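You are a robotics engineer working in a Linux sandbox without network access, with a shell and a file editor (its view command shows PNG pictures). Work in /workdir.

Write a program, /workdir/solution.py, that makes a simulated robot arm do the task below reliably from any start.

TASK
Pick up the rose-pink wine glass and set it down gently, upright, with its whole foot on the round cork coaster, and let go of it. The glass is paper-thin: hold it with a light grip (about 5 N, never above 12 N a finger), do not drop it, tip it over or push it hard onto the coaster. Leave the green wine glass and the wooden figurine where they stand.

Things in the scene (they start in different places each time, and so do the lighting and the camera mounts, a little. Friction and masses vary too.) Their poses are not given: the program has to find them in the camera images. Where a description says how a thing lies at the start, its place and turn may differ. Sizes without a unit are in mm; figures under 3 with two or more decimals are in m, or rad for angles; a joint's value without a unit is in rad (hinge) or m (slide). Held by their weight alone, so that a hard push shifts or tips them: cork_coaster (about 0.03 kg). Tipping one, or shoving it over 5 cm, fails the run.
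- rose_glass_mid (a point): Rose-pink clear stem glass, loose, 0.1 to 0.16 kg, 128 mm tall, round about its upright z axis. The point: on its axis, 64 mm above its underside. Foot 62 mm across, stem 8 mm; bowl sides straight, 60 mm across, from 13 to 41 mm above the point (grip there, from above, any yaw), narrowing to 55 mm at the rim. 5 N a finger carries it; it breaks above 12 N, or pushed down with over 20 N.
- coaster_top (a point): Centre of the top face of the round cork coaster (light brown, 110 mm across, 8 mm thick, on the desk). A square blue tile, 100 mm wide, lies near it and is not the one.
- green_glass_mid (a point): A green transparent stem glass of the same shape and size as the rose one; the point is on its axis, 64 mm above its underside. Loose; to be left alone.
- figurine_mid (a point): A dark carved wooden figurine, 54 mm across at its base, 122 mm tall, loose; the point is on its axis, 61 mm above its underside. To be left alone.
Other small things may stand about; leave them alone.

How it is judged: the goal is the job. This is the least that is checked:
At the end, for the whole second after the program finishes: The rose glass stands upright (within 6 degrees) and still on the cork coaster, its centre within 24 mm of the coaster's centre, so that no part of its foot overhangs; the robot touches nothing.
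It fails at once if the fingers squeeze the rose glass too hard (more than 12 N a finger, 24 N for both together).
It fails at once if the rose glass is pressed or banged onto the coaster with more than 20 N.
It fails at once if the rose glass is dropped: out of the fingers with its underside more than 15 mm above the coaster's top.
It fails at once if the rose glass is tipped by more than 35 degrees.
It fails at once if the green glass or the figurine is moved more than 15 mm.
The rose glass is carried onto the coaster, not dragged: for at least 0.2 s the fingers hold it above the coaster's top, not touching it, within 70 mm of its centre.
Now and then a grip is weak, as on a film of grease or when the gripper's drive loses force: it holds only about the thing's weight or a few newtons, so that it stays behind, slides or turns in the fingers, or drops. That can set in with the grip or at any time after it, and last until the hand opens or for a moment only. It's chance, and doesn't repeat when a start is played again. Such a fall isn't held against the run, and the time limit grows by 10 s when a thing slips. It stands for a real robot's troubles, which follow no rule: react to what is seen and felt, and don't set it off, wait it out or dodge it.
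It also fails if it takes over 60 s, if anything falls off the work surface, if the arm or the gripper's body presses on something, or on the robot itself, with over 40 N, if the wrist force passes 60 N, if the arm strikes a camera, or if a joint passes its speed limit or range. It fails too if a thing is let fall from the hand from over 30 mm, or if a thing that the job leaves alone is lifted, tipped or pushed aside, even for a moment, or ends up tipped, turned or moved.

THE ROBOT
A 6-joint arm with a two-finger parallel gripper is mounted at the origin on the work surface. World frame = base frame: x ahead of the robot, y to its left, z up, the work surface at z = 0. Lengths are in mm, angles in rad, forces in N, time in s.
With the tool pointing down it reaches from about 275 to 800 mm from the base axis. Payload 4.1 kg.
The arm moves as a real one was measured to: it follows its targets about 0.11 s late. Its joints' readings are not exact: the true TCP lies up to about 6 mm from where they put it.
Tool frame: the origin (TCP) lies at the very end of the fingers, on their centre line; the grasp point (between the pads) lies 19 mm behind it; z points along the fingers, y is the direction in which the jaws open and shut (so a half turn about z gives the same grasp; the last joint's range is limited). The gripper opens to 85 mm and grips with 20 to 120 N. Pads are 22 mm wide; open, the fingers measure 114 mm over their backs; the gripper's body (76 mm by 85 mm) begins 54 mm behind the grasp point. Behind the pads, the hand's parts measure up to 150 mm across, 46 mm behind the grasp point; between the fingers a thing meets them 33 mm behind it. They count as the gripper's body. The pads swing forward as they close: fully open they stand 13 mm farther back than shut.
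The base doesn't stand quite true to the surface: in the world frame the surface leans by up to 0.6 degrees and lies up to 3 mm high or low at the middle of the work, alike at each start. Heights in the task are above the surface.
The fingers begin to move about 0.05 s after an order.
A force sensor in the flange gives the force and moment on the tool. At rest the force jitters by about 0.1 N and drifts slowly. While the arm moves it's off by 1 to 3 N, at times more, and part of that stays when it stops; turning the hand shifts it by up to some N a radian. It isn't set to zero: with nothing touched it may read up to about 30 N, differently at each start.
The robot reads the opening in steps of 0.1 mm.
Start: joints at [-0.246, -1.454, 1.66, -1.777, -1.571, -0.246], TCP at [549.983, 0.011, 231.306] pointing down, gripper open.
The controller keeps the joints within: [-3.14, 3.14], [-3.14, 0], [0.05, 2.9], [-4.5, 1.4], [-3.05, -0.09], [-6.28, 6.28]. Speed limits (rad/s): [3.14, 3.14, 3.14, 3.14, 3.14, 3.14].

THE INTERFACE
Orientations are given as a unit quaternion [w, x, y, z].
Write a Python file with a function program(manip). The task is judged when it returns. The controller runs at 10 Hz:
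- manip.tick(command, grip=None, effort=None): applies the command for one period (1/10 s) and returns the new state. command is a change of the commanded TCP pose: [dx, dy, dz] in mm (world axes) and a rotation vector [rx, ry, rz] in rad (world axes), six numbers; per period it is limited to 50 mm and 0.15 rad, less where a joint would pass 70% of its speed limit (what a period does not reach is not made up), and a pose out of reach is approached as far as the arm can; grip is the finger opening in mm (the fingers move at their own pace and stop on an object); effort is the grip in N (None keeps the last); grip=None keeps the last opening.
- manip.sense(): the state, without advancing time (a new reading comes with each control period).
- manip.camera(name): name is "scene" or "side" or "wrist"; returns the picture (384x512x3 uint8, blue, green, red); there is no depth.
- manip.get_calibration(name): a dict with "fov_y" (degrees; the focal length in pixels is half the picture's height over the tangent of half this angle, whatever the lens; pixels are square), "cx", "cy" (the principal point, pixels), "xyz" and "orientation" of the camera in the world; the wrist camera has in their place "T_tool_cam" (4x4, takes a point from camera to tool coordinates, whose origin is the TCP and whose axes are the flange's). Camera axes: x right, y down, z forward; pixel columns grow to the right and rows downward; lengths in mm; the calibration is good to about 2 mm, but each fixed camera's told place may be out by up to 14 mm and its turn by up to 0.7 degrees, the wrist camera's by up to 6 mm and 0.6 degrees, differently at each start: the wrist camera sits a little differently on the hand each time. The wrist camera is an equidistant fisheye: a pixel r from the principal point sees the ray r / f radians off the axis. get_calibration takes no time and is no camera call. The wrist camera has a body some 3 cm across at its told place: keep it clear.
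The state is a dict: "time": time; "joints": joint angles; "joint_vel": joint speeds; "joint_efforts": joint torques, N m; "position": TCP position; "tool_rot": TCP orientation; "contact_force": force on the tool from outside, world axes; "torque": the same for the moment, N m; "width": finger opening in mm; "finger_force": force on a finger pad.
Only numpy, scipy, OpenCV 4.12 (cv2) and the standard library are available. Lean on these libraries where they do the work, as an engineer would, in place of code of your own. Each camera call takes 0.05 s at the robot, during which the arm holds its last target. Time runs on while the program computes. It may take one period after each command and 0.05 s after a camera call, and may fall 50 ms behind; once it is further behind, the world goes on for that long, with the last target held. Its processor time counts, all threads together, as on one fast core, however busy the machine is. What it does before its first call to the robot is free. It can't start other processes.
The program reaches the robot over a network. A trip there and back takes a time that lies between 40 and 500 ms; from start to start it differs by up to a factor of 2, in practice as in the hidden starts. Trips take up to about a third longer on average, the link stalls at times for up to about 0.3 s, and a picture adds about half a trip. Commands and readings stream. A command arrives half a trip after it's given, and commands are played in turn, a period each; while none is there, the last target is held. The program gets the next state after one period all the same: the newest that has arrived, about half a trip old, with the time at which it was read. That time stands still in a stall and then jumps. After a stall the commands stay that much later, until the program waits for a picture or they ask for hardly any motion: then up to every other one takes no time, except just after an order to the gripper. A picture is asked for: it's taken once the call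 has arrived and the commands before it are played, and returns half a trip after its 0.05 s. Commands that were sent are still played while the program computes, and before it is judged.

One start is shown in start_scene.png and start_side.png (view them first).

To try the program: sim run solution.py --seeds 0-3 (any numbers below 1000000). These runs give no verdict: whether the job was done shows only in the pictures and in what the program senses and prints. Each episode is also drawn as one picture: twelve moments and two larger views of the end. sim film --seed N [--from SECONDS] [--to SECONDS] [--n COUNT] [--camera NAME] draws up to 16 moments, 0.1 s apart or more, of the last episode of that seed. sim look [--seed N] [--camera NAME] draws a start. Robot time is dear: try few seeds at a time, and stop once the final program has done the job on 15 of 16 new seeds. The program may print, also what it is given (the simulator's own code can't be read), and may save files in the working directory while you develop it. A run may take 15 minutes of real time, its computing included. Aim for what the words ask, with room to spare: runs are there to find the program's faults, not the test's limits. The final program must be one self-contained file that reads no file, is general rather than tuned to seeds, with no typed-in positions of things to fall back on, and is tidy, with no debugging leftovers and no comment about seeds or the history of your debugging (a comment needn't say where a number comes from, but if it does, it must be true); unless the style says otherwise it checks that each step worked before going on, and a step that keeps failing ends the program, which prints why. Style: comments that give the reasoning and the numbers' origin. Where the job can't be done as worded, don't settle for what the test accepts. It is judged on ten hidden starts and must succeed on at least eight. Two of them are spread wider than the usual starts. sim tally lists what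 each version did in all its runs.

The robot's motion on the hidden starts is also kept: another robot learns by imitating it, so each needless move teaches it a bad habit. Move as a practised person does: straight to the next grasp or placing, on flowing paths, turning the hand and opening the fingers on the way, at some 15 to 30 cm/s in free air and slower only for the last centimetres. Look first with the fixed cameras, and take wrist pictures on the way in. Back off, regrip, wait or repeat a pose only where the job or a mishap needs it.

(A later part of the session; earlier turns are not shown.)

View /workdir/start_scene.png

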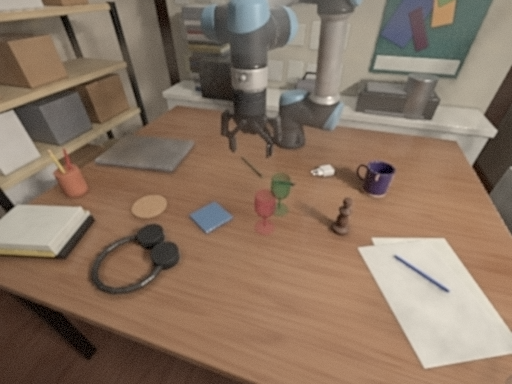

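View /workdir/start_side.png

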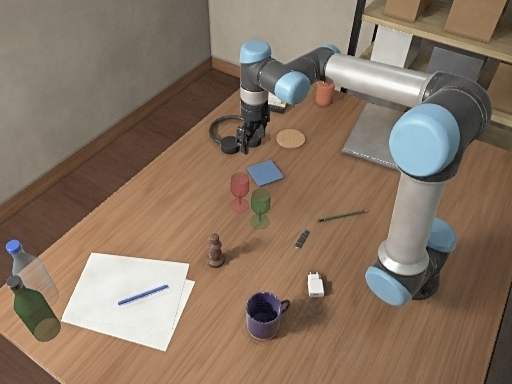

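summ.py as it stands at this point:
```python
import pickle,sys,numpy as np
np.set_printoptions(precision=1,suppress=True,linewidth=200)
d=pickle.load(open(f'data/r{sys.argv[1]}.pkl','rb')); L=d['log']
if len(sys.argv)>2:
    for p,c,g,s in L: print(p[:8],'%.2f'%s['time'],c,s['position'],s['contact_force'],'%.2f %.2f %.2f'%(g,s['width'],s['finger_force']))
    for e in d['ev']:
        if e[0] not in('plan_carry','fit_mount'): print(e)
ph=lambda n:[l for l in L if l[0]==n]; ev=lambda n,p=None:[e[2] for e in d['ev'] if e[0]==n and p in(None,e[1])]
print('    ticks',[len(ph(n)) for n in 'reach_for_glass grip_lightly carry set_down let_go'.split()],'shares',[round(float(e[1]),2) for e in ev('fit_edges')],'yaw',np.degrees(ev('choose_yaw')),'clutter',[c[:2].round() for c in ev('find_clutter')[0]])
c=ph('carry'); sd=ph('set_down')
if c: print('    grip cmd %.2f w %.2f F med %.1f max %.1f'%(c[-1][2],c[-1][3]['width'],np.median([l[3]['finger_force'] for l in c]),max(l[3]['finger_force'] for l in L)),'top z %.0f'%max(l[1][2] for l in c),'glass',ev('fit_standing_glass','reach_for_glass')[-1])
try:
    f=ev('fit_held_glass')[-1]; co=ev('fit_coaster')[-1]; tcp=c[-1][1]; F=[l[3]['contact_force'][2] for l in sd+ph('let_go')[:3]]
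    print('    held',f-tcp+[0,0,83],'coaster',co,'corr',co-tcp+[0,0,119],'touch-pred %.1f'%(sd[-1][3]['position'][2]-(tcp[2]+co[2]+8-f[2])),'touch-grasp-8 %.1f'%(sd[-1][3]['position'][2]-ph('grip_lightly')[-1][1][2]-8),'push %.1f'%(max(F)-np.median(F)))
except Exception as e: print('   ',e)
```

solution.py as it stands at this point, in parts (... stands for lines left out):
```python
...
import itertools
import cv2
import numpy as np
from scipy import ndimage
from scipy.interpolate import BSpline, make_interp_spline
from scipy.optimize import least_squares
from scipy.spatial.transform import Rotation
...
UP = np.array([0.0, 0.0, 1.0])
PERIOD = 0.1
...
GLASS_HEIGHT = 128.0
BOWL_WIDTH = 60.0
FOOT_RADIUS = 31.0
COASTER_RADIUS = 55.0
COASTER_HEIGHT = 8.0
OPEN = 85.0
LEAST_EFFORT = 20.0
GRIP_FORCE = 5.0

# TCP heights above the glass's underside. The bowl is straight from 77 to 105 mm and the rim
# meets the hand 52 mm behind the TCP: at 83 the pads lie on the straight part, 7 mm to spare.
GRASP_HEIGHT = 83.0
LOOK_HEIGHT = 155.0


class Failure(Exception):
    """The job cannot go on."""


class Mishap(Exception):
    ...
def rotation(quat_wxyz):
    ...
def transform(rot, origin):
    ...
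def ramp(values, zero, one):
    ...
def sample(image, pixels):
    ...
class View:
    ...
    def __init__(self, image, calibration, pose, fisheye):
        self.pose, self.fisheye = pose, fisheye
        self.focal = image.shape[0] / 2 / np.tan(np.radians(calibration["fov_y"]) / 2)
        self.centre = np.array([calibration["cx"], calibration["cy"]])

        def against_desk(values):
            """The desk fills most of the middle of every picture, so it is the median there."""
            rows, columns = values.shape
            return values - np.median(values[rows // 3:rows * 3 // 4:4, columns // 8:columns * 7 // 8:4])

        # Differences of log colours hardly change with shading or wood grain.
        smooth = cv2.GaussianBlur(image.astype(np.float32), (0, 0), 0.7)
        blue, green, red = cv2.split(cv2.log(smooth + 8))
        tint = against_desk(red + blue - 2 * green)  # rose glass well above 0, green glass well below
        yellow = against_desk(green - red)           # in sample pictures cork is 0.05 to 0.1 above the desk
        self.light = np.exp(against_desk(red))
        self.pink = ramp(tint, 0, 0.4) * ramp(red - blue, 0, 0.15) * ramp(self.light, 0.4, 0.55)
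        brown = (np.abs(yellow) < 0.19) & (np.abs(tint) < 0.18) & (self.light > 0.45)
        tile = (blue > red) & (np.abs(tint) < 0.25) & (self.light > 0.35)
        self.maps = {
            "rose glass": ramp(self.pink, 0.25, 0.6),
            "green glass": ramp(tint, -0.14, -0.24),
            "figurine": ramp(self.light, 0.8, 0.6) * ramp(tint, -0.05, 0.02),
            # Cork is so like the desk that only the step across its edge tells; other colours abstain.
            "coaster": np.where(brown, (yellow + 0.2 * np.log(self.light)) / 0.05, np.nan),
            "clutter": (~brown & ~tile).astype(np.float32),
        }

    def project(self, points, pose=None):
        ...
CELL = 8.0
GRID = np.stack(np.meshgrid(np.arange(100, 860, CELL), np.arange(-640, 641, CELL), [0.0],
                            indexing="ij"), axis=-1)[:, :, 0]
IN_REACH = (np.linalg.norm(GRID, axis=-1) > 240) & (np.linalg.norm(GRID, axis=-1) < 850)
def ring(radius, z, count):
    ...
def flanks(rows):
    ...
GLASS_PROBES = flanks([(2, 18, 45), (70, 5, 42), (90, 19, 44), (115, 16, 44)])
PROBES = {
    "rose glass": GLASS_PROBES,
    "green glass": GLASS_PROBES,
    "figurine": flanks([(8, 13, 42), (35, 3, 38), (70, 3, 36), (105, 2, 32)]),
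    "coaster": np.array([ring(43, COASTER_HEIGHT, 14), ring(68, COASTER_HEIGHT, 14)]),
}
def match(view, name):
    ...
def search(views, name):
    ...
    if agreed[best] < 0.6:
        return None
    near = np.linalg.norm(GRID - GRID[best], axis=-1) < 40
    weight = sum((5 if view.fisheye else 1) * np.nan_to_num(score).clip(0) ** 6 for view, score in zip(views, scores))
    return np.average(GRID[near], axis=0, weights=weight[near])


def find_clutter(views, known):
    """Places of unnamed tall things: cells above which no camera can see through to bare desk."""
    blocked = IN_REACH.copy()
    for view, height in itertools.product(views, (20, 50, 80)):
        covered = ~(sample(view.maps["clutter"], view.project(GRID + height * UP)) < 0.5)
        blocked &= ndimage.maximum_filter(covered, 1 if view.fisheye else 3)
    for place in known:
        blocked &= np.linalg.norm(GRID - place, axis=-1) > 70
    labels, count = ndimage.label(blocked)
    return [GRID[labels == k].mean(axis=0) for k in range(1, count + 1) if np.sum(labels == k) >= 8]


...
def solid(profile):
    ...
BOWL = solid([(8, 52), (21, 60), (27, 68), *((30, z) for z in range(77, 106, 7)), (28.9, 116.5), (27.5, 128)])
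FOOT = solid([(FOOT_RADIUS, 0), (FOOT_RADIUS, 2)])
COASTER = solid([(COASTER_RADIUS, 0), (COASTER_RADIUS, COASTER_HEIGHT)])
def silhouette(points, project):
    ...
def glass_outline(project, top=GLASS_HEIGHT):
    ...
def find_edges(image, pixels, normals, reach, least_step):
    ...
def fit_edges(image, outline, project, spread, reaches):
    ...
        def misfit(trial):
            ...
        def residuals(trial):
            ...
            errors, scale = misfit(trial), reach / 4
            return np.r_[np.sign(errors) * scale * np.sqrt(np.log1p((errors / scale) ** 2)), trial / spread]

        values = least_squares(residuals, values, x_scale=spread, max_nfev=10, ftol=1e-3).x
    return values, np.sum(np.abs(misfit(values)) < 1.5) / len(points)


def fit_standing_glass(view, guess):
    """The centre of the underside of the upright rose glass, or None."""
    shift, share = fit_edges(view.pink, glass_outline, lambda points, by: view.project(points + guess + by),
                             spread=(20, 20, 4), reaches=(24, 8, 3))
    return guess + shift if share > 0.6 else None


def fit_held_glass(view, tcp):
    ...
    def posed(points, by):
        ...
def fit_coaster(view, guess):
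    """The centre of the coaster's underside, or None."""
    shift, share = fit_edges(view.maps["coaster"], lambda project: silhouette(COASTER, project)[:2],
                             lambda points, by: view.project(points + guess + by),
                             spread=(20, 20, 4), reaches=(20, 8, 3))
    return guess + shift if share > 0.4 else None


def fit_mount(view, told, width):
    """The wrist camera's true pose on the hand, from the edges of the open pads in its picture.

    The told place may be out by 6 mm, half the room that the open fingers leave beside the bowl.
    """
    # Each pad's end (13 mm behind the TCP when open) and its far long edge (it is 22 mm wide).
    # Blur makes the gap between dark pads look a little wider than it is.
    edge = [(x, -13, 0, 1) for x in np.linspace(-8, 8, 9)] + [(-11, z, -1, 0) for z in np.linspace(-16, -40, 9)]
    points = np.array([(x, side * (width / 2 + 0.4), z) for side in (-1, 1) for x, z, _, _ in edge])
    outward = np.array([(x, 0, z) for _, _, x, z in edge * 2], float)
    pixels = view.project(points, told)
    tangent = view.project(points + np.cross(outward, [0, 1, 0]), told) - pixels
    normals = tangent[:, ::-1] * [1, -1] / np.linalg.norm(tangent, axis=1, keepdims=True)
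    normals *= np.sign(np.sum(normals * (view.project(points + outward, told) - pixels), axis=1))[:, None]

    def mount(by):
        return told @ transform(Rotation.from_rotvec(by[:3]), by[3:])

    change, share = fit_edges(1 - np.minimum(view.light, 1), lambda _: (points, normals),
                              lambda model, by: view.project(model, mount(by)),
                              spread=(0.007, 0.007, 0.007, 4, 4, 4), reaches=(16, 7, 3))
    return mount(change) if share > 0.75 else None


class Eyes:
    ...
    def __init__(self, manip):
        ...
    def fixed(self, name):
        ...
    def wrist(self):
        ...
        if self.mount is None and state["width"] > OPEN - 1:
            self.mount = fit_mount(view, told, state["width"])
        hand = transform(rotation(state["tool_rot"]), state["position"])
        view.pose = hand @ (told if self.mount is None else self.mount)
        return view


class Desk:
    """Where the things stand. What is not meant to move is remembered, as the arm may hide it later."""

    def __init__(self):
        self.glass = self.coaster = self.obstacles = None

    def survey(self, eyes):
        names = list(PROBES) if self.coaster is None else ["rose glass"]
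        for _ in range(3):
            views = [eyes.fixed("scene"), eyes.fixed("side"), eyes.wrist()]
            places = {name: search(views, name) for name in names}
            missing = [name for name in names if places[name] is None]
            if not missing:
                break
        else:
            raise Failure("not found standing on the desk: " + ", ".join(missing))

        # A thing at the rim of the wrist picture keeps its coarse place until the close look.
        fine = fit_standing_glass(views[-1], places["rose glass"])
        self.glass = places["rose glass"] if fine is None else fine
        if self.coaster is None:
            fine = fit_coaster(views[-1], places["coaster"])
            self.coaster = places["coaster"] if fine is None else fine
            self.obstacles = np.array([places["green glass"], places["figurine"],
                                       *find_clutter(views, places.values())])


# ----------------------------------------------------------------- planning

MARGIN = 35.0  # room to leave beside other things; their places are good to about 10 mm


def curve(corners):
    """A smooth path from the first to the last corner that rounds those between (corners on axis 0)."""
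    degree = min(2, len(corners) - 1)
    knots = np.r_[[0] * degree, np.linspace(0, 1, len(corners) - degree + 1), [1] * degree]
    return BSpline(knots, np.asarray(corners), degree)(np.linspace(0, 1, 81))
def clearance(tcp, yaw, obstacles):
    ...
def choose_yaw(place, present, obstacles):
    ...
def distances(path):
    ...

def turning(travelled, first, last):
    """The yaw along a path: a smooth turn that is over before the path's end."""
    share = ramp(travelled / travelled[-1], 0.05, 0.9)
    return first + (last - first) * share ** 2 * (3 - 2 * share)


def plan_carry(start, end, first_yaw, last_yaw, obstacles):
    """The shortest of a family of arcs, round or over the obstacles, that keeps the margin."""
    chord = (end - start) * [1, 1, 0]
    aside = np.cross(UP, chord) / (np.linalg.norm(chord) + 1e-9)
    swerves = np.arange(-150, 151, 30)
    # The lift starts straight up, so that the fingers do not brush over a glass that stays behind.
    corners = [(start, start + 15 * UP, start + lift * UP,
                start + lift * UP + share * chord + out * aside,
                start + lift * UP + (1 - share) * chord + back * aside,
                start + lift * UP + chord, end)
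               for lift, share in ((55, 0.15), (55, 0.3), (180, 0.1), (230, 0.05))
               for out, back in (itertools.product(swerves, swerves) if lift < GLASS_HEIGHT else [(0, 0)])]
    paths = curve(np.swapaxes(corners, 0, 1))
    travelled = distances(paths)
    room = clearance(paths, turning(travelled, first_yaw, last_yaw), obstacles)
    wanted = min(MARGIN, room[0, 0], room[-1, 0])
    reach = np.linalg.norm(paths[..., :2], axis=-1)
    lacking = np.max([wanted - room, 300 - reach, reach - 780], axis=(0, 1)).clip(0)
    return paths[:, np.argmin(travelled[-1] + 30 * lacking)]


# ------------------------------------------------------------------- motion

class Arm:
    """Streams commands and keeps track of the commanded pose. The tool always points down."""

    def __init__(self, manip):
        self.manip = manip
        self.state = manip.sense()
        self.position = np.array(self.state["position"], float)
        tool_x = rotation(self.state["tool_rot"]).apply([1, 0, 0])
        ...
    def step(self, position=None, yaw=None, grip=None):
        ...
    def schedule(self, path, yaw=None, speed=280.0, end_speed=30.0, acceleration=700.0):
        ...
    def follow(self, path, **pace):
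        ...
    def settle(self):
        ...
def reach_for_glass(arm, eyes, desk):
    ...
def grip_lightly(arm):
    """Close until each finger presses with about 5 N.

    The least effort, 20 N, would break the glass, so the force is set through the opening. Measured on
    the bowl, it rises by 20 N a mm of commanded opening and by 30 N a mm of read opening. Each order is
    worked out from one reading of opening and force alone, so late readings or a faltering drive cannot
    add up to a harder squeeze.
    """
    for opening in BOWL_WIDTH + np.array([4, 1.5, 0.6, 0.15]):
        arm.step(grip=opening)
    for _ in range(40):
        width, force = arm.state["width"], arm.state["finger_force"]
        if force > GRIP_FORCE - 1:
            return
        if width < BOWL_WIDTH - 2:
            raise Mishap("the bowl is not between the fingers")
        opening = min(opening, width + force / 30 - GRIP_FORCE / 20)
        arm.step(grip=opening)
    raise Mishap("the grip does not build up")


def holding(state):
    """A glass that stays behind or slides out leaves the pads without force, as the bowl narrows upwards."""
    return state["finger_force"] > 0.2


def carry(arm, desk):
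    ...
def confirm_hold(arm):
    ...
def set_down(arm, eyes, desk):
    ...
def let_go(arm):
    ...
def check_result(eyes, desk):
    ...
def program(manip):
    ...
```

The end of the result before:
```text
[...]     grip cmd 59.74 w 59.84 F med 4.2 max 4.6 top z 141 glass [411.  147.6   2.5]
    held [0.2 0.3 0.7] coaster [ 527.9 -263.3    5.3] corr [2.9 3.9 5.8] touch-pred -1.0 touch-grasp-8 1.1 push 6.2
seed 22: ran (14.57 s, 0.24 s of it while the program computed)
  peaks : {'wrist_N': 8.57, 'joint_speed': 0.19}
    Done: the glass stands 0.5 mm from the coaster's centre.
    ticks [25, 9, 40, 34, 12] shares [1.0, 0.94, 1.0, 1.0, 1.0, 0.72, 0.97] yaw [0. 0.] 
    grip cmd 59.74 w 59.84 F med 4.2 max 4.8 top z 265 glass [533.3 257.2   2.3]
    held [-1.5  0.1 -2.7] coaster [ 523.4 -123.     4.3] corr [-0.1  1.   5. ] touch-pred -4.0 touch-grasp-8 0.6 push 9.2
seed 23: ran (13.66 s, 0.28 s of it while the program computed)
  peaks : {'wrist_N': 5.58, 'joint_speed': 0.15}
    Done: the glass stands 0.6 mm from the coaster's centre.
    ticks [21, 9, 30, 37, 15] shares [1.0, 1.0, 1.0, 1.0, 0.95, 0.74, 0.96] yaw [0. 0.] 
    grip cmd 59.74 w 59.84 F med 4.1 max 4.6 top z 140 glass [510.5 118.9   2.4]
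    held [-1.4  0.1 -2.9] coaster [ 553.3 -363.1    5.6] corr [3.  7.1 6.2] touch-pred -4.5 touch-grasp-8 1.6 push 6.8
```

```bash
cd /workdir; cat > t3.py <<'E'
import pickle,glob,sys
import solution as S
from solution import *
np.set_printoptions(precision=1,suppress=True,linewidth=200)
def views(s):
    d=pickle.load(open(f'data/s{s}.pkl','rb'))
    vs=[View(d[n],d[n+'_cal'],transform(rotation(d[n+'_cal']['orientation']),d[n+'_cal']['xyz']),False) for n in ('scene','side')]
    T=transform(rotation(d['state']['tool_rot']),d['state']['position'])
    return vs+[View(d['wrist'],d['wrist_cal'],T@d['wrist_cal']['T_tool_cam'],True)],d
def run(f):
    d=pickle.load(open(f,'rb')); m=[e[2] for e in d['ev'] if e[0]=='fit_mount'][-1]
    V={p[1]:(View(p[2],p[4],transform(rotation(p[3]['tool_rot']),p[3]['position'])@m,True),p[3]['position'],p[2]) for p in d['pics'] if p[0]=='wrist'}
    return V,{(e[0],e[1]):e[2] for e in d['ev']}
if __name__=='__main__':
  import copy,collections
  C=collections.Counter()
  for s in range(24):
    vs,d=views(s); P={n:search(vs,n) for n in PROBES}
    for k in range(3):
        b=copy.copy(vs[k]); b.maps={n:m*0 for n,m in b.maps.items()}
        for n in PROBES:
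            p=search(vs[:k]+[b]+vs[k+1:],n)
            if p is None: C[n,k,'none']+=1
            elif np.linalg.norm(p-P[n])>30: C[n,k,'wrong']+=1; print(s,n,k,p,[m for m in P if np.linalg.norm(P[m]-p)<30])
    cl=np.array(find_clutter(vs,[P['rose glass']]))
    for n in('green glass','figurine'): C['clutter finds',n]+=np.linalg.norm(cl-P[n],axis=1).min()<25
  print(C)
  C=collections.Counter(); ims=[]
  for f in sorted(glob.glob('data/r*.pkl')):
    V,E=run(f)
    for r in (20,30):
      for o in ring(r,0,6):
        g=E['fit_standing_glass','reach_for_glass']; p=fit_standing_glass(V['reach_for_glass'][0],g+o); C['glass',r,'none' if p is None else bool(np.linalg.norm(p-g)<2.5)]+=1
        g=E['fit_coaster','set_down']; p=fit_coaster(V['set_down'][0],g+o); C['coaster',r,'none' if p is None else bool(np.linalg.norm(p-g)<2.5)]+=1
  print(C)
  ims=[run(f'data/r{s}.pkl')[0]['set_down'] for s in (8,3)]
  c=lambda i:cv2.resize(i[100:384,90:390],None,fx=2,fy=2)
  g=lambda m:cv2.cvtColor(np.uint8(np.clip(m,0,1)*255),8)
  vs,d=views(14)
  cv2.imwrite('pics/t.png',np.vstack([np.hstack([c(i[2]) for i in ims]+[c(d['wrist'])]),np.hstack([c(g(i[0].pink)) for i in ims]+[c(g(vs[2].light))])]))
E
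OPENBLAS_NUM_THREADS=1 python3 t3.py
```

View /workdir/pics/t.png

```text
Counter({('clutter finds', 'green glass'): np.int64(21), ('figurine', 2, 'none'): 17, ('figurine', 0, 'none'): 15, ('rose glass', 0, 'none'): 8, ('rose glass', 1, 'none'): 8, ('figurine', 1, 'none'): 6, ('coaster', 0, 'none'): 4, ('green glass', 1, 'none'): 2, ('coaster', 1, 'none'): 2, ('green glass', 2, 'none'): 2, ('coaster', 2, 'none'): 2, ('green glass', 0, 'none'): 1, ('clutter finds', 'figurine'): np.int64(0)})
Counter({('coaster', 30, 'none'): 96, ('glass', 20, True): 94, ('coaster', 20, True): 89, ('glass', 30, 'none'): 52, ('glass', 30, True): 44, ('coaster', 20, 'none'): 7, ('glass', 20, 'none'): 2})
```

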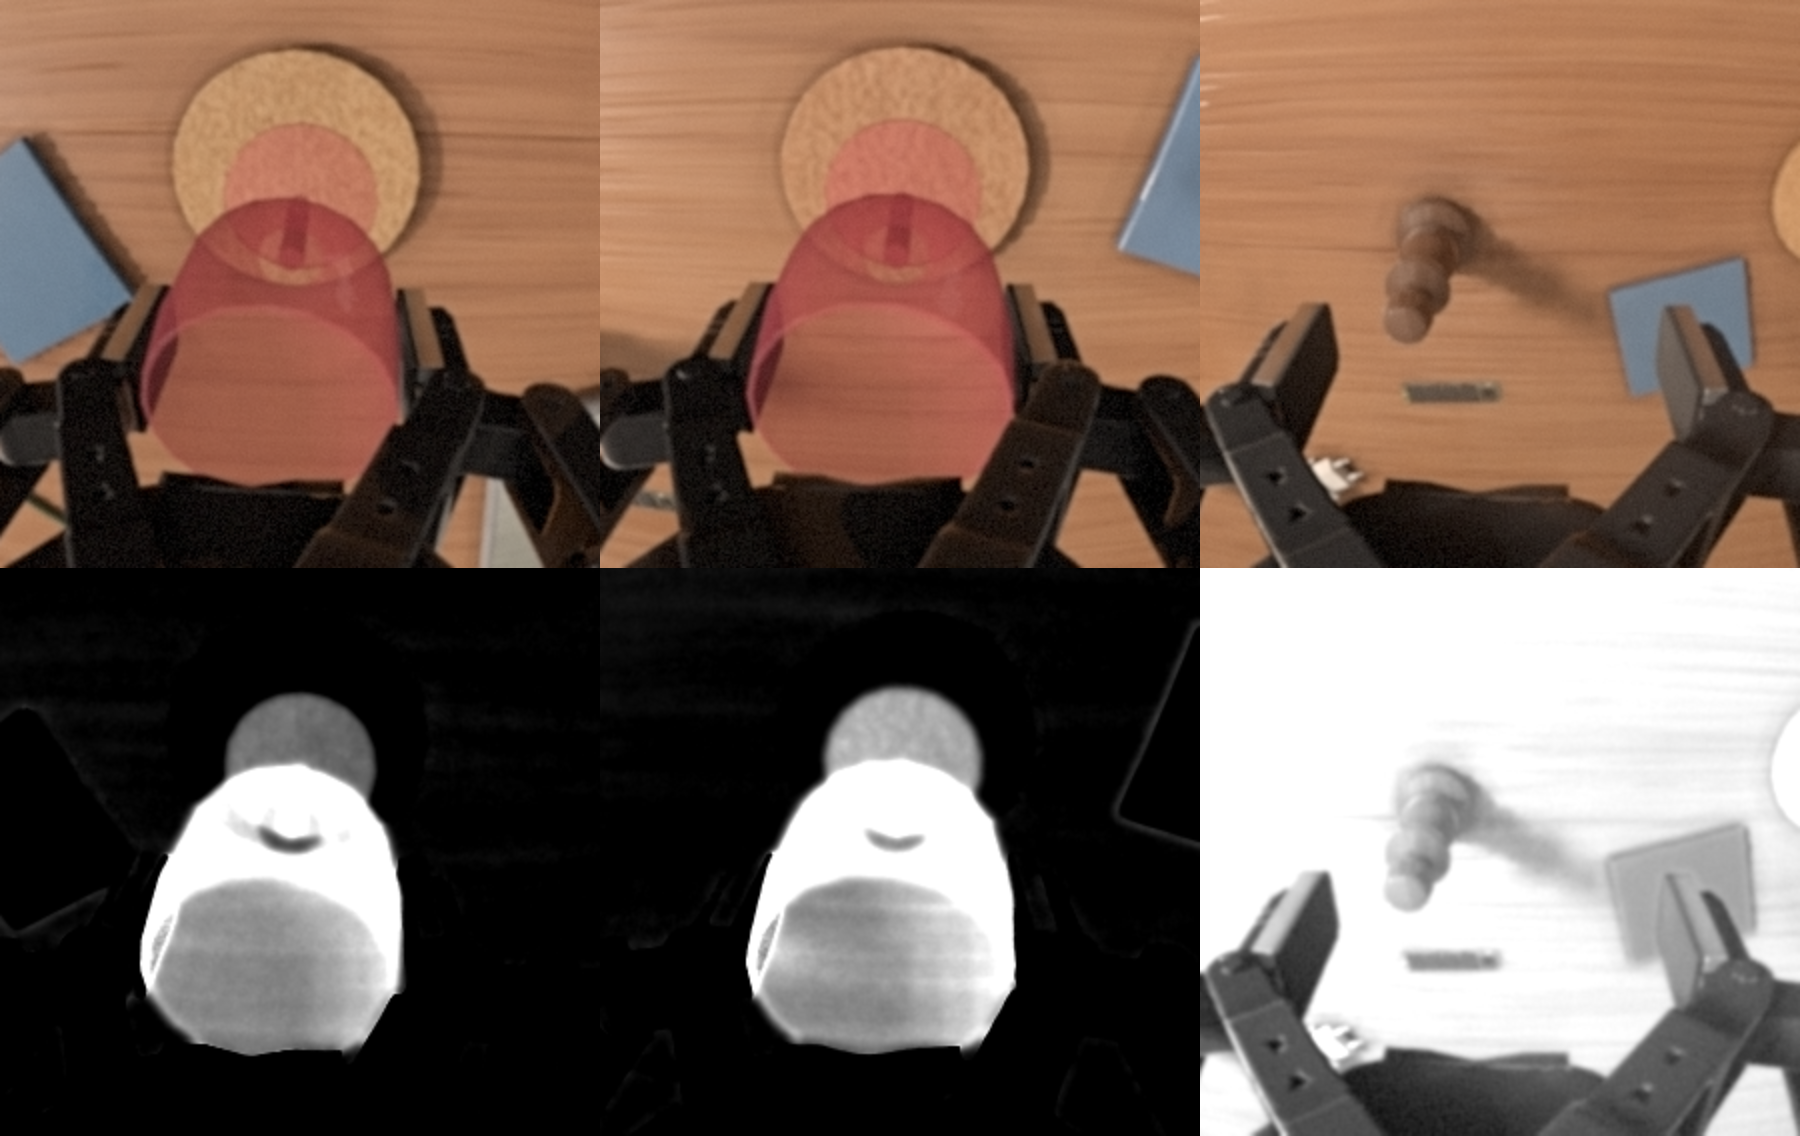

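```bash
cd /workdir; python3 - <<'E'
s=open('solution.py').read()
def rep(a,b):
    global s
    assert s.count(a)==1,a
    s=s.replace(a,b)
def block(a,b,new):
    global s
    i=s.index(a); j=s.index(b,i) if b else len(s)
    s=s[:i]+new+s[j:]
rep("LOOK_HEIGHT = 155.0\n","LOOK_HEIGHT = 155.0  # the fingers clear the rim, and the wrist camera sees the whole glass\n")
rep("self.pink = ramp(tint, 0, 0.4) *","# The purple of other things has the rose tint too, but more blue than red; in the dark, tint is noise.\n        self.pink = np.clip(tint / 0.4, -0.4, 1) *")
rep('''ramp(self.light, 0.8, 0.6) * ramp(tint, -0.05, 0.02)''','''ramp(self.light, 0.95, 0.65) * ramp(tint, -0.05, 0.02) * ramp(tint, 0.35, 0.25)''')
rep("(self.light > 0.35)\n","(self.light > 0.35)  # blue and flat: no obstacle\n")
block('def match','def find_clutter','''def match(view, name, places):
    """For each place, the share of probe pairs that fit the thing standing there; NaN if out of view."""
    away = (places - view.pose[:3, 3]) * [1, 1, 0]
    away /= np.linalg.norm(away, axis=1, keepdims=True) + 1e-9
    facing_camera = np.stack([away, np.cross(UP, away), np.broadcast_to(UP, away.shape)], axis=1)
    pixels = view.project(places[:, None] + PROBES[name].reshape(-1, 3) @ facing_camera)
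    inside, outside = np.hsplit(sample(view.maps[name], pixels), 2)
    in_picture = np.all((pixels > 0) & (pixels < view.light.shape[::-1]), axis=(1, 2))
    return np.where(in_picture, np.nan_to_num(np.clip(inside - outside, -1, 1)).mean(axis=1), np.nan)


def search(views, name, cells=IN_REACH):
    """The place on the desk where the views agree best that the thing stands, or None."""
    scores = np.full((len(views), *cells.shape), np.nan)
    scores[:, cells] = [match(view, name, GRID[cells]) for view in views]
    seen, scores = np.isfinite(scores), np.nan_to_num(scores)
    # A fixed camera's told pose can misplace a thing by some 25 mm, so its vote counts 3 cells around.
    votes = seen * [ndimage.maximum_filter(score, 3 if view.fisheye else 7) for view, score in zip(views, scores)]
    agreed = ndimage.gaussian_filter(votes.sum(axis=0) / np.maximum(seen.sum(axis=0), 2.4), 0.7)
    best = np.unravel_index(agreed.argmax(), agreed.shape)
    if agreed[best] < 0.45:  # one view alone cannot reach this, two can
        return None
    near = np.linalg.norm(GRID - GRID[best], axis=-1) < 40
    weight = sum((5 if view.fisheye else 1) * score.clip(0.01) ** 6 for view, score in zip(views, scores))
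    return np.average(GRID[near], axis=0, weights=weight[near])


def search_nearby(view, name, guess):
    """A better guess from one wrist view, close enough for an outline fit to take hold."""
    places = guess + np.mgrid[-40:41:4, -40:41:4, 0:1].reshape(3, -1).T
    score = np.nan_to_num(match(view, name, places))
    return places[score > score.max() - 0.05].mean(axis=0) if score.max() > 0.4 else guess


''')
block('def fit_standing_glass','def fit_mount','''def fit_glass(view, guess, spread, top=GLASS_HEIGHT):
    """Fit the rose glass's shift and its lean about the grasp.

    Returns where its underside would be if it swung upright, where it is (at the height of the
    foot's lowest edge), and the share of the outline that fits.
    """
    pivot = 97 * UP  # about the middle of the line on which a pad touches the bowl

    def posed(points, by):
        return Rotation.from_rotvec([by[3], by[4], 0]).apply(points - pivot) + pivot + guess + by[:3]

    change, share = fit_edges(view.pink, lambda project: glass_outline(project, top),
                              lambda points, by: view.project(posed(points, by)), spread, reaches=(20, 8, 3))
    foot = posed(FOOT, change)
    return guess + change[:3], np.r_[foot[:, :2].mean(axis=0), foot[:, 2].min()], share


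def fit_standing_glass(view, guess, may_lean=True):
    """The place of the rose glass, or None. After a slip it may lean on the edge of the tile or coaster."""
    guess = search_nearby(view, "rose glass", guess)
    place, _, share = fit_glass(view, guess, spread=(20, 20, 4, 0.002, 0.002))
    if may_lean and share < 0.8:
        leaning, _, leaning_share = fit_glass(view, guess, spread=(20, 20, 4, 0.1, 0.1))
        if leaning_share > max(share + 0.1, 0.8):
            return leaning
    return place if share > 0.6 else None


def fit_held_glass(view, tcp):
    """The underside of the glass in the fingers, or None.

    The pads fix it sideways, but it may have slid down or swung about them. They hide the upper bowl.
    """
    _, foot, share = fit_glass(view, tcp - GRASP_HEIGHT * UP, spread=(1.5, 1.5, 10, 0.05, 0.05), top=85)
    return foot if share > 0.5 else None


def fit_coaster(view, guess):
    """The centre of the coaster's underside, or None. A held glass hides about a third of its outline."""
    guess = search_nearby(view, "coaster", guess)
    shift, share = fit_edges(view.maps["coaster"], lambda project: silhouette(COASTER, project)[:2],
                             lambda points, by: view.project(points + guess + by),
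                             spread=(20, 20, 4), reaches=(16, 8, 3))
    return guess + shift if share > 0.4 else None


''')
block('class Desk','# ----------------------------------------------------------------- planning','''class Desk:
    """Where the things stand, found with all three cameras."""

    def __init__(self, eyes):
        self.eyes = eyes
        views, places = self.find(PROBES, IN_REACH)
        self.glass, self.coaster = places["rose glass"], places["coaster"]
        self.obstacles = np.array([places["green glass"], places["figurine"], *find_clutter(views, places.values())])

    def find(self, names, cells):
        for _ in range(3):
            views = [self.eyes.fixed("scene"), self.eyes.fixed("side"), self.eyes.wrist()]
            places = {name: search(views, name, cells) for name in names}
            missing = [name for name in names if places[name] is None]
            if not missing:
                break
        else:
            raise Failure("not found standing on the desk: " + ", ".join(missing))
        # A thing at the rim of the wrist picture keeps its coarse place until the close look.
        for name, fit in (("rose glass", fit_standing_glass), ("coaster", fit_coaster)):
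            if name in places and (fine := fit(views[-1], places[name])) is not None:
                places[name] = fine
        return views, places

    def find_glass_again(self, hand):
        """After a mishap only the rose glass should have moved, and it cannot be far from the hand."""
        nearby = IN_REACH & (np.linalg.norm((GRID - hand)[..., :2], axis=-1) < 200)
        self.glass = self.find(["rose glass"], nearby)[1]["rose glass"]


''')
rep("MARGIN = 35.0","MARGIN = 32.0")
block('def plan_carry','# ------------------------------------------------------------------- motion','''def plan_carry(start, end, first_yaw, last_yaw, obstacles):
    """The best of a family of arcs that keeps the margin: low and round the obstacles, or else over them."""
    chord = (end - start) * [1, 1, 0]
    aside = np.cross(UP, chord) / (np.linalg.norm(chord) + 1e-9)

    def arc(lift, out, back):
        # The lift starts straight up, so that the fingers do not brush over a glass that stays behind.
        top = start + lift * UP
        return (start, start + 15 * UP, top, top + out[0] * chord + out[1] * aside,
                top + (1 - back[0]) * chord + back[1] * aside, top + chord, end)

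    # A lift of 55 mm clears flat things and puts the fingertips above the neighbours' tops.
    swerves = list(itertools.product((0.12, 0.35), np.arange(-150, 151, 30)))
    arcs = [arc(55, out, back) for out, back in itertools.product(swerves, swerves)]
    arcs += [arc(180, (0.1, 0), (0.1, 0)), arc(230, (0.05, 0), (0.05, 0))]
    paths = curve(np.swapaxes(arcs, 0, 1))
    travelled = distances(paths)
    room = clearance(paths, turning(travelled, first_yaw, last_yaw), obstacles)
    wanted = min(MARGIN, room[0, 0], room[-1, 0])
    reach = np.linalg.norm(paths[..., :2], axis=-1)  # the arm reaches from about 275 to 800 mm
    lacking = np.max([wanted - room, 300 - reach, reach - 780], axis=(0, 1)).clip(0)
    # Height costs extra: a fragile thing is better carried low.
    return paths[:, np.argmin(travelled[-1] + paths[..., 2].max(axis=0) + 50 * lacking)]


''')
rep('''    for opening in BOWL_WIDTH + np.array([4, 1.5, 0.6, 0.15]):
''','''    # The fingers slow down as they near the bowl, so an off-centre glass is nudged and not struck.
    for opening in BOWL_WIDTH + np.array([4, 1.5, 0.6, 0.15]):
''')
rep('''        opening = min(opening, width + force / 30 - GRIP_FORCE / 20)
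''','''        touching = width + force / 30 - 0.03  # at first touch the reading lies about 0.03 above the order
        opening = min(opening, touching - GRIP_FORCE / 20)
''')
block('def holding',None,'''def holding(arm):
    """Whether the glass is still in the fingers; in doubt the arm halts and feels again.

    The bowl narrows upwards, so a glass that stays behind or slides some 17 mm leaves the pads without
    force. 0.2 N a finger cannot carry its weight of 1 N or more, so below that the hand may safely open.
    """
    if arm.state["finger_force"] < 0.2:
        arm.settle()
        arm.step()
    return arm.state["finger_force"] >= 0.2


def carry(arm, desk):
    """Lift the glass and bring its foot to 25 mm above the coaster, which leaves room for a slide."""
    end = np.r_[desk.coaster[:2], desk.glass[2] + COASTER_HEIGHT + 25 + GRASP_HEIGHT]
    yaw = choose_yaw(desk.coaster, arm.yaw, desk.obstacles)
    path = plan_carry(arm.position, end, arm.yaw, yaw, desk.obstacles)
    for pose in arm.schedule(path, yaw=yaw, speed=250):
        arm.step(*pose)
        if not holding(arm):
            raise Mishap("the glass slipped out of the fingers")
    arm.settle()


def aim_at_coaster(arm, eyes, desk):
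    """The TCP place at which the glass will stand on the middle of the coaster.

    Foot and coaster are measured in one picture, so that a slide in the fingers is taken into account
    and the errors of the arm and the camera mostly cancel.
    """
    for _ in range(3):
        view = eyes.wrist()
        foot, coaster = fit_held_glass(view, arm.position), fit_coaster(view, desk.coaster)
        if foot is not None and coaster is not None:
            desk.coaster = coaster
            return arm.position + coaster + COASTER_HEIGHT * UP - foot
        arm.step()
        if not holding(arm):
            raise Mishap("the glass slipped out of the fingers")
    raise Failure("the foot and the coaster cannot both be made out, so the glass stays in the hand")


def lowering(arm, landing):
    """Targets that go briskly to just above `landing`, then creep to at most 8 mm below it.

    Measured, the foot presses with about 10 N for each mm that the target lies too low. The creeping
    target keeps within 0.8 mm of the last reading, which bounds the push even if the link stalls.
    """
    above = landing + 2.5 * UP
    bend = above + 0.5 * (arm.position[2] - above[2]) * UP
    for position, _ in arm.schedule(curve([arm.position, bend, above]), speed=80, end_speed=8):
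        yield position
    for _ in range(80):
        if arm.position[2] < landing[2] - 8:
            return
        yield np.r_[landing[:2], np.clip(arm.state["position"][2] - 0.8, arm.position[2] - 0.3, arm.position[2])]


def set_down(arm, eyes, desk):
    """Lower the glass onto the coaster until it stands."""
    for again in (False, True, True):
        landing = aim_at_coaster(arm, eyes, desk)
        if again and arm.position[2] - landing[2] < 3:
            return  # it is seen to stand: a weak grip slides along the bowl before the wrist feels much
        upward = [arm.state["contact_force"][2]]
        for position in lowering(arm, landing):
            upward.append(arm.step(position)["contact_force"][2])
            # The sensor has no zero, so the readings on the way down give one. Their scatter is under 1 N.
            if upward[-1] > np.median(upward) + 3:
                arm.step(np.r_[position[:2], arm.state["position"][2] - 0.1])  # take the push off again
                return
            if not holding(arm):
                return  # it slid out just over the coaster: the last look tells how it stands
    raise Failure("the glass does not meet the coaster, so it stays in the hand")


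def let_go(arm, standing_on):
    """Open, and rise clear of the rim of a glass that stands at the height `standing_on`."""
    if not any(arm.step(grip=OPEN)["width"] > BOWL_WIDTH + 3 for _ in range(20)):
        raise Failure("the fingers do not open")
    rise = standing_on + LOOK_HEIGHT - arm.position[2]
    if rise > 1:
        arm.follow(curve([arm.position, arm.position + rise * UP]))
    arm.settle()


def check_result(eyes, desk):
    """See that the glass stands upright with its whole foot on the coaster, and 6 mm to spare."""
    glass = fit_standing_glass(eyes.wrist(), desk.coaster + COASTER_HEIGHT * UP, may_lean=False)
    if glass is None:
        raise Mishap("the glass is not seen upright on the coaster")
    off_centre = np.linalg.norm((glass - desk.coaster)[:2])
    if off_centre > COASTER_RADIUS - FOOT_RADIUS - 6:
        raise Mishap(f"the glass stands {off_centre:.0f} mm off the coaster's centre")
    print(f"Done: the glass stands {off_centre:.1f} mm from the coaster's centre.")


def program(manip):
    arm, eyes = Arm(manip), Eyes(manip)
    try:
        desk = Desk(eyes)
        for attempt in range(4):
            if attempt:
                desk.find_glass_again(arm.position)
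            try:
                reach_for_glass(arm, eyes, desk)
                grip_lightly(arm)
                carry(arm, desk)
                set_down(arm, eyes, desk)
                let_go(arm, desk.coaster[2] + COASTER_HEIGHT)
                check_result(eyes, desk)
                return
            except Mishap as mishap:
                print(f"Mishap: {mishap}.")
                let_go(arm, desk.glass[2])
        raise Failure("four attempts went wrong")
    except Failure as failure:
        print(f"Stopped: {failure}.")
''')
open('solution.py','w').write(s)
E
cat > t4.py <<'E'
from t3 import *
import time
for f in sorted(glob.glob('data/r*.pkl')):
    V,E=run(f); L=pickle.load(open(f,'rb'))['log']; v,tcp,_=V['set_down']
    ft=fit_held_glass(v,tcp); c=fit_coaster(v,E['fit_coaster','']); z=[l for l in L if l[0]=='set_down'][-1][3]['position'][2]
    g=E['fit_standing_glass','reach_for_glass']
    print(f,ft-tcp+[0,0,83],'touch-pred %.1f'%(z-(tcp+c+8*UP-ft)[2]),'if slid 15:',fit_held_glass(v,tcp+15*UP)-ft,fit_standing_glass(V['reach_for_glass'][0],g)-g, fit_standing_glass(V[''][0],g*[1,1,0]+[8,-8,0]),g)
E
export OPENBLAS_NUM_THREADS=1; python3 t3.py; python3 t4.py
```

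```text
Counter({('clutter finds', 'green glass'): np.int64(21), ('rose glass', 0, 'none'): 7, ('rose glass', 1, 'none'): 6, ('coaster', 0, 'none'): 1, ('coaster', 1, 'none'): 1, ('clutter finds', 'figurine'): np.int64(0)})
Counter({('glass', 20, True): 96, ('coaster', 20, True): 96, ('glass', 30, True): 96, ('coaster', 30, True): 96})
data/r0.pkl [0.4 0.7 0.7] touch-pred -1.2 if slid 15: [ 0.1 -0.   0.6] [ 0.  -0.   0.1] [509.8 323.7  -1.6] [509.7 316.4   2.1]
data/r11.pkl [ 0.3 -0.6  1. ] touch-pred -0.9 if slid 15: [ 0.1 -0.   0.1] [-0. -0. -0.] [547.6 -21.   -0.1] [548.5 -20.4   2.9]
data/r13.pkl [0.5 0.1 0.9] touch-pred -0.5 if slid 15: [0.1 0.  0.3] [ 0.  -0.   0.1] None [517.2 385.3   2.9]
data/r14.pkl [ 0.   0.2 -0.1] touch-pred -2.0 if slid 15: [ 0.1 -0.   0.5] [-0.1  0.  -0.2] None [709.7  59.8   3.2]
data/r17.pkl [-0.1 -0.5  0.5] touch-pred -0.6 if slid 15: [ 0.1 -0.   0.5] [ 0. -0.  0.] [462.8 -40.8   2.2] [464.6 -40.6   3.6]
data/r2.pkl [-0.3 -0.1 -0.3] touch-pred -1.9 if slid 15: [ 0.2 -0.   0.6] [-0.   0.  -0.1] [451.2  86.2   1. ] [452.6  84.9   3.3]
data/r20.pkl [0.7 0.1 1.3] touch-pred -0.3 if slid 15: [ 0.1 -0.   0.4] [-0.  0. -0.] None [411.  147.6   2.5]
data/r22.pkl [ 0.2 -0.2  0.9] touch-pred -0.4 if slid 15: [0.1 0.  0.4] [ 0. -0.  0.] [533.1 259.5  -0.6] [533.3 257.2   2.3]
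data/r23.pkl [ 0.1 -0.2  0.6] touch-pred -1.2 if slid 15: [ 0.1 -0.   0.4] [-0.  0. -0.] [509.8 120.4   0.9] [510.5 118.9   2.4]
data/r3.pkl [0.5 0.3 1.6] touch-pred -0.9 if slid 15: [ 0.1 -0.   0.5] [ 0.  -0.   0.2] [615.6 204.    0.1] [614.  200.9   2. ]
data/r4.pkl [-0.1  0.2  1.2] touch-pred 0.1 if slid 15: [0.1 0.  0.5] [-0. -0. -0.] [492.3 161.2   0.9] [493.8 158.3   2.2]
data/r5.pkl [-0.1  0.5 -0.4] touch-pred -3.0 if slid 15: [ 0.2 -0.1  0.8] [-0.  -0.  -0.1] [382.4 375.8   0.2] [383.9 369.9   2.4]
data/r6.pkl [0.4 0.1 0.3] touch-pred -0.8 if slid 15: [ 0.1 -0.1  0.4] [-0.  0.  0.] [464.  256.2  -1. ] [465.6 251.2   2.5]
data/r7.pkl [0.4 0.1 1.7] touch-pred -0.7 if slid 15: [ 0.1 -0.   0.6] [0.  0.  0.1] [474.8 352.9  -2.6] [478.1 347.9   1.8]
data/r8.pkl [-0.  -0.4 -0.2] touch-pred -0.9 if slid 15: [ 0.1 -0.   0.3] [-0.  0.  0.] [435.1  47.5   0.9] [437.3  46.8   3.9]
data/r9.pkl [-0.1  0.3 -0.7] touch-pred -1.7 if slid 15: [0.1 0.  0.3] [ 0.  -0.   0.1] [461.5 354.6  -3. ] [462.7 348.    3.8]
```

```bash
cd /workdir; cat > t5.py <<'E'
from t3 import *
import time,re
src=open('solution.py').read().replace("    if agreed[best] < 0.45","    return agreed\n    if agreed[best] < 0.45"); G={}; exec(src,G)
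im=np.full((4*420,6*330,3),255,np.uint8)
for s in range(24):
    vs,d=views(s); o='';P={}
    for n in PROBES:
        A=G['search'](vs,n); p=P[n]=search(vs,n); B=A*(np.linalg.norm(GRID-p,axis=-1)>100); o+=' %.2f/%.2f@%s'%(A.max(),B.max(),GRID[np.unravel_index(B.argmax(),B.shape)][:2].astype(int))
    ob=np.array([P['green glass'],P['figurine'],*find_clutter(vs,P.values())]); y0=choose_yaw(P['rose glass'],0,ob); y1=choose_yaw(P['coaster'],y0,ob)
    t=time.process_time(); path=plan_carry(P['rose glass']+85*UP,P['coaster']+118*UP,y0,y1,ob); t=time.process_time()-t
    print(s,o,'top %.0f room %.0f cpu %.2f'%(path[:,2].max(),clearance(path,turning(distances(path),y0,y1),ob).min(),t),np.degrees([y0,y1]))
    px=lambda p:(int(s%6*330+p[0]*.4),int(s//6*420+210-p[1]*.4))
    for q in ob: cv2.circle(im,px(q),12,(0,120,0),-1)
    cv2.circle(im,px(path[0]),12,(0,0,255),-1);cv2.circle(im,px(path[-1]),22,(0,160,220),2);cv2.polylines(im,[np.int32([px(p) for p in path])],0,(255,0,0) if path[:,2].max()>200 else (0,0,0),2)
cv2.imwrite('pics/t.png',cv2.resize(im,None,fx=.7,fy=.7))
E
OPENBLAS_NUM_THREADS=1 python3 t5.py
```

View /workdir/pics/t.png

```text
0  0.81/0.31@[340 376] 0.96/0.23@[588 256] 0.96/0.61@[244 360] 1.00/0.43@[636 184] top 140 room 34 cpu 0.02 [0. 0.]
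1  0.99/0.26@[276 400] 0.98/0.27@[436 272] 0.94/0.57@[268 336] 1.00/0.44@[236 184] top 140 room 65 cpu 0.01 [0. 0.]
2  1.00/0.42@[ 620 -552] 0.96/0.22@[772 112] 0.94/0.57@[268 344] 1.00/0.50@[212 216] top 140 room 53 cpu 0.02 [0. 0.]
3  0.98/0.27@[548 280] 0.91/0.26@[436 296] 0.85/0.51@[268 288] 0.85/0.43@[196 176] top 140 room 60 cpu 0.02 [0. 0.]
4  0.98/0.42@[276 400] 0.95/0.19@[596 200] 0.90/0.58@[220 328] 0.97/0.43@[596 152] top 140 room 28 cpu 0.01 [40. 40.]
5  0.83/0.35@[460 304] 0.99/0.24@[364  96] 0.93/0.47@[ 812 -168] 1.00/0.44@[628  72] top 140 room 43 cpu 0.01 [0. 0.]
6  0.99/0.33@[ 588 -584] 0.95/0.23@[396 144] 0.96/0.49@[316 352] 0.88/0.47@[620  72] top 140 room 27 cpu 0.02 [  0. -10.]
7  0.81/0.31@[332 384] 0.99/0.25@[548 224] 0.92/0.56@[252 392] 1.00/0.46@[204 200] top 140 room 35 cpu 0.02 [0. 0.]
8  1.00/0.20@[468 -48] 0.97/0.22@[476 144] 0.95/0.45@[ 812 -176] 1.00/0.47@[652  -8] top 140 room 83 cpu 0.01 [0. 0.]
9  0.83/0.46@[348 384] 0.91/0.25@[572 280] 0.81/0.56@[292 344] 0.95/0.47@[212 200] top 140 room 38 cpu 0.02 [0. 0.]
10  0.95/0.25@[ 596 -560] 0.92/0.18@[572 216] 0.86/0.34@[ 804 -152] 1.00/0.50@[636 144] top 140 room 38 cpu 0.01 [0. 0.]
11  0.99/0.45@[292 408] 0.92/0.20@[620 224] 0.90/0.62@[300 328] 0.99/0.47@[508  64] top 140 room 47 cpu 0.02 [0. 0.]
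12  0.76/0.31@[444 408] 0.99/0.20@[612 176] 0.82/0.53@[236 312] 1.00/0.43@[380  56] top 140 room 37 cpu 0.02 [0. 0.]
13  0.70/0.30@[268 408] 0.99/0.25@[564 240] 0.81/0.50@[220 304] 1.00/0.40@[204 176] top 140 room 33 cpu 0.02 [10. 10.]
14  0.82/0.44@[284 400] 0.97/0.20@[388 344] 0.81/0.56@[268 344] 1.00/0.40@[188 192] top 140 room 110 cpu 0.02 [0. 0.]
15  1.00/0.40@[ 596 -576] 0.99/0.26@[364 352] 0.93/0.37@[ 668 -240] 1.00/0.43@[196 184] top 140 room 81 cpu 0.02 [0. 0.]
16  1.00/0.36@[300 384] 0.95/0.19@[764 168] 0.84/0.52@[276 344] 1.00/0.40@[372  32] top 140 room 32 cpu 0.02 [0. 0.]
17  1.00/0.26@[ 572 -600] 0.99/0.31@[436 272] 0.93/0.49@[220 336] 0.83/0.51@[628  40] top 140 room 131 cpu 0.02 [0. 0.]
18  0.99/0.48@[ 604 -568] 0.97/0.32@[380 336] 0.91/0.60@[252 368] 0.99/0.44@[196 176] top 140 room 79 cpu 0.01 [0. 0.]
19  0.96/0.37@[292 400] 0.89/0.18@[564 192] 0.90/0.55@[244 312] 0.99/0.46@[212 192] top 140 room 71 cpu 0.02 [0. 0.]
20  0.82/0.26@[ 620 -560] 0.99/0.25@[452 304] 0.93/0.60@[268 336] 1.00/0.44@[588  72] top 140 room 40 cpu 0.02 [0. 0.]
21  0.99/0.36@[260 432] 0.98/0.21@[396 104] 0.95/0.59@[196 344] 0.99/0.44@[612 264] top 140 room 38 cpu 0.02 [0. 0.]
22  0.94/0.31@[460 328] 0.95/0.20@[420 104] 0.88/0.51@[316 336] 0.93/0.50@[404 232] top 140 room 28 cpu 0.02 [-5. -5.]
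23  0.98/0.38@[ 604 -568] 0.97/0.24@[572 240] 0.94/0.49@[252 368] 1.00/0.42@[204 200] top 140 room 57 cpu 0.02 [0. 0.]
```

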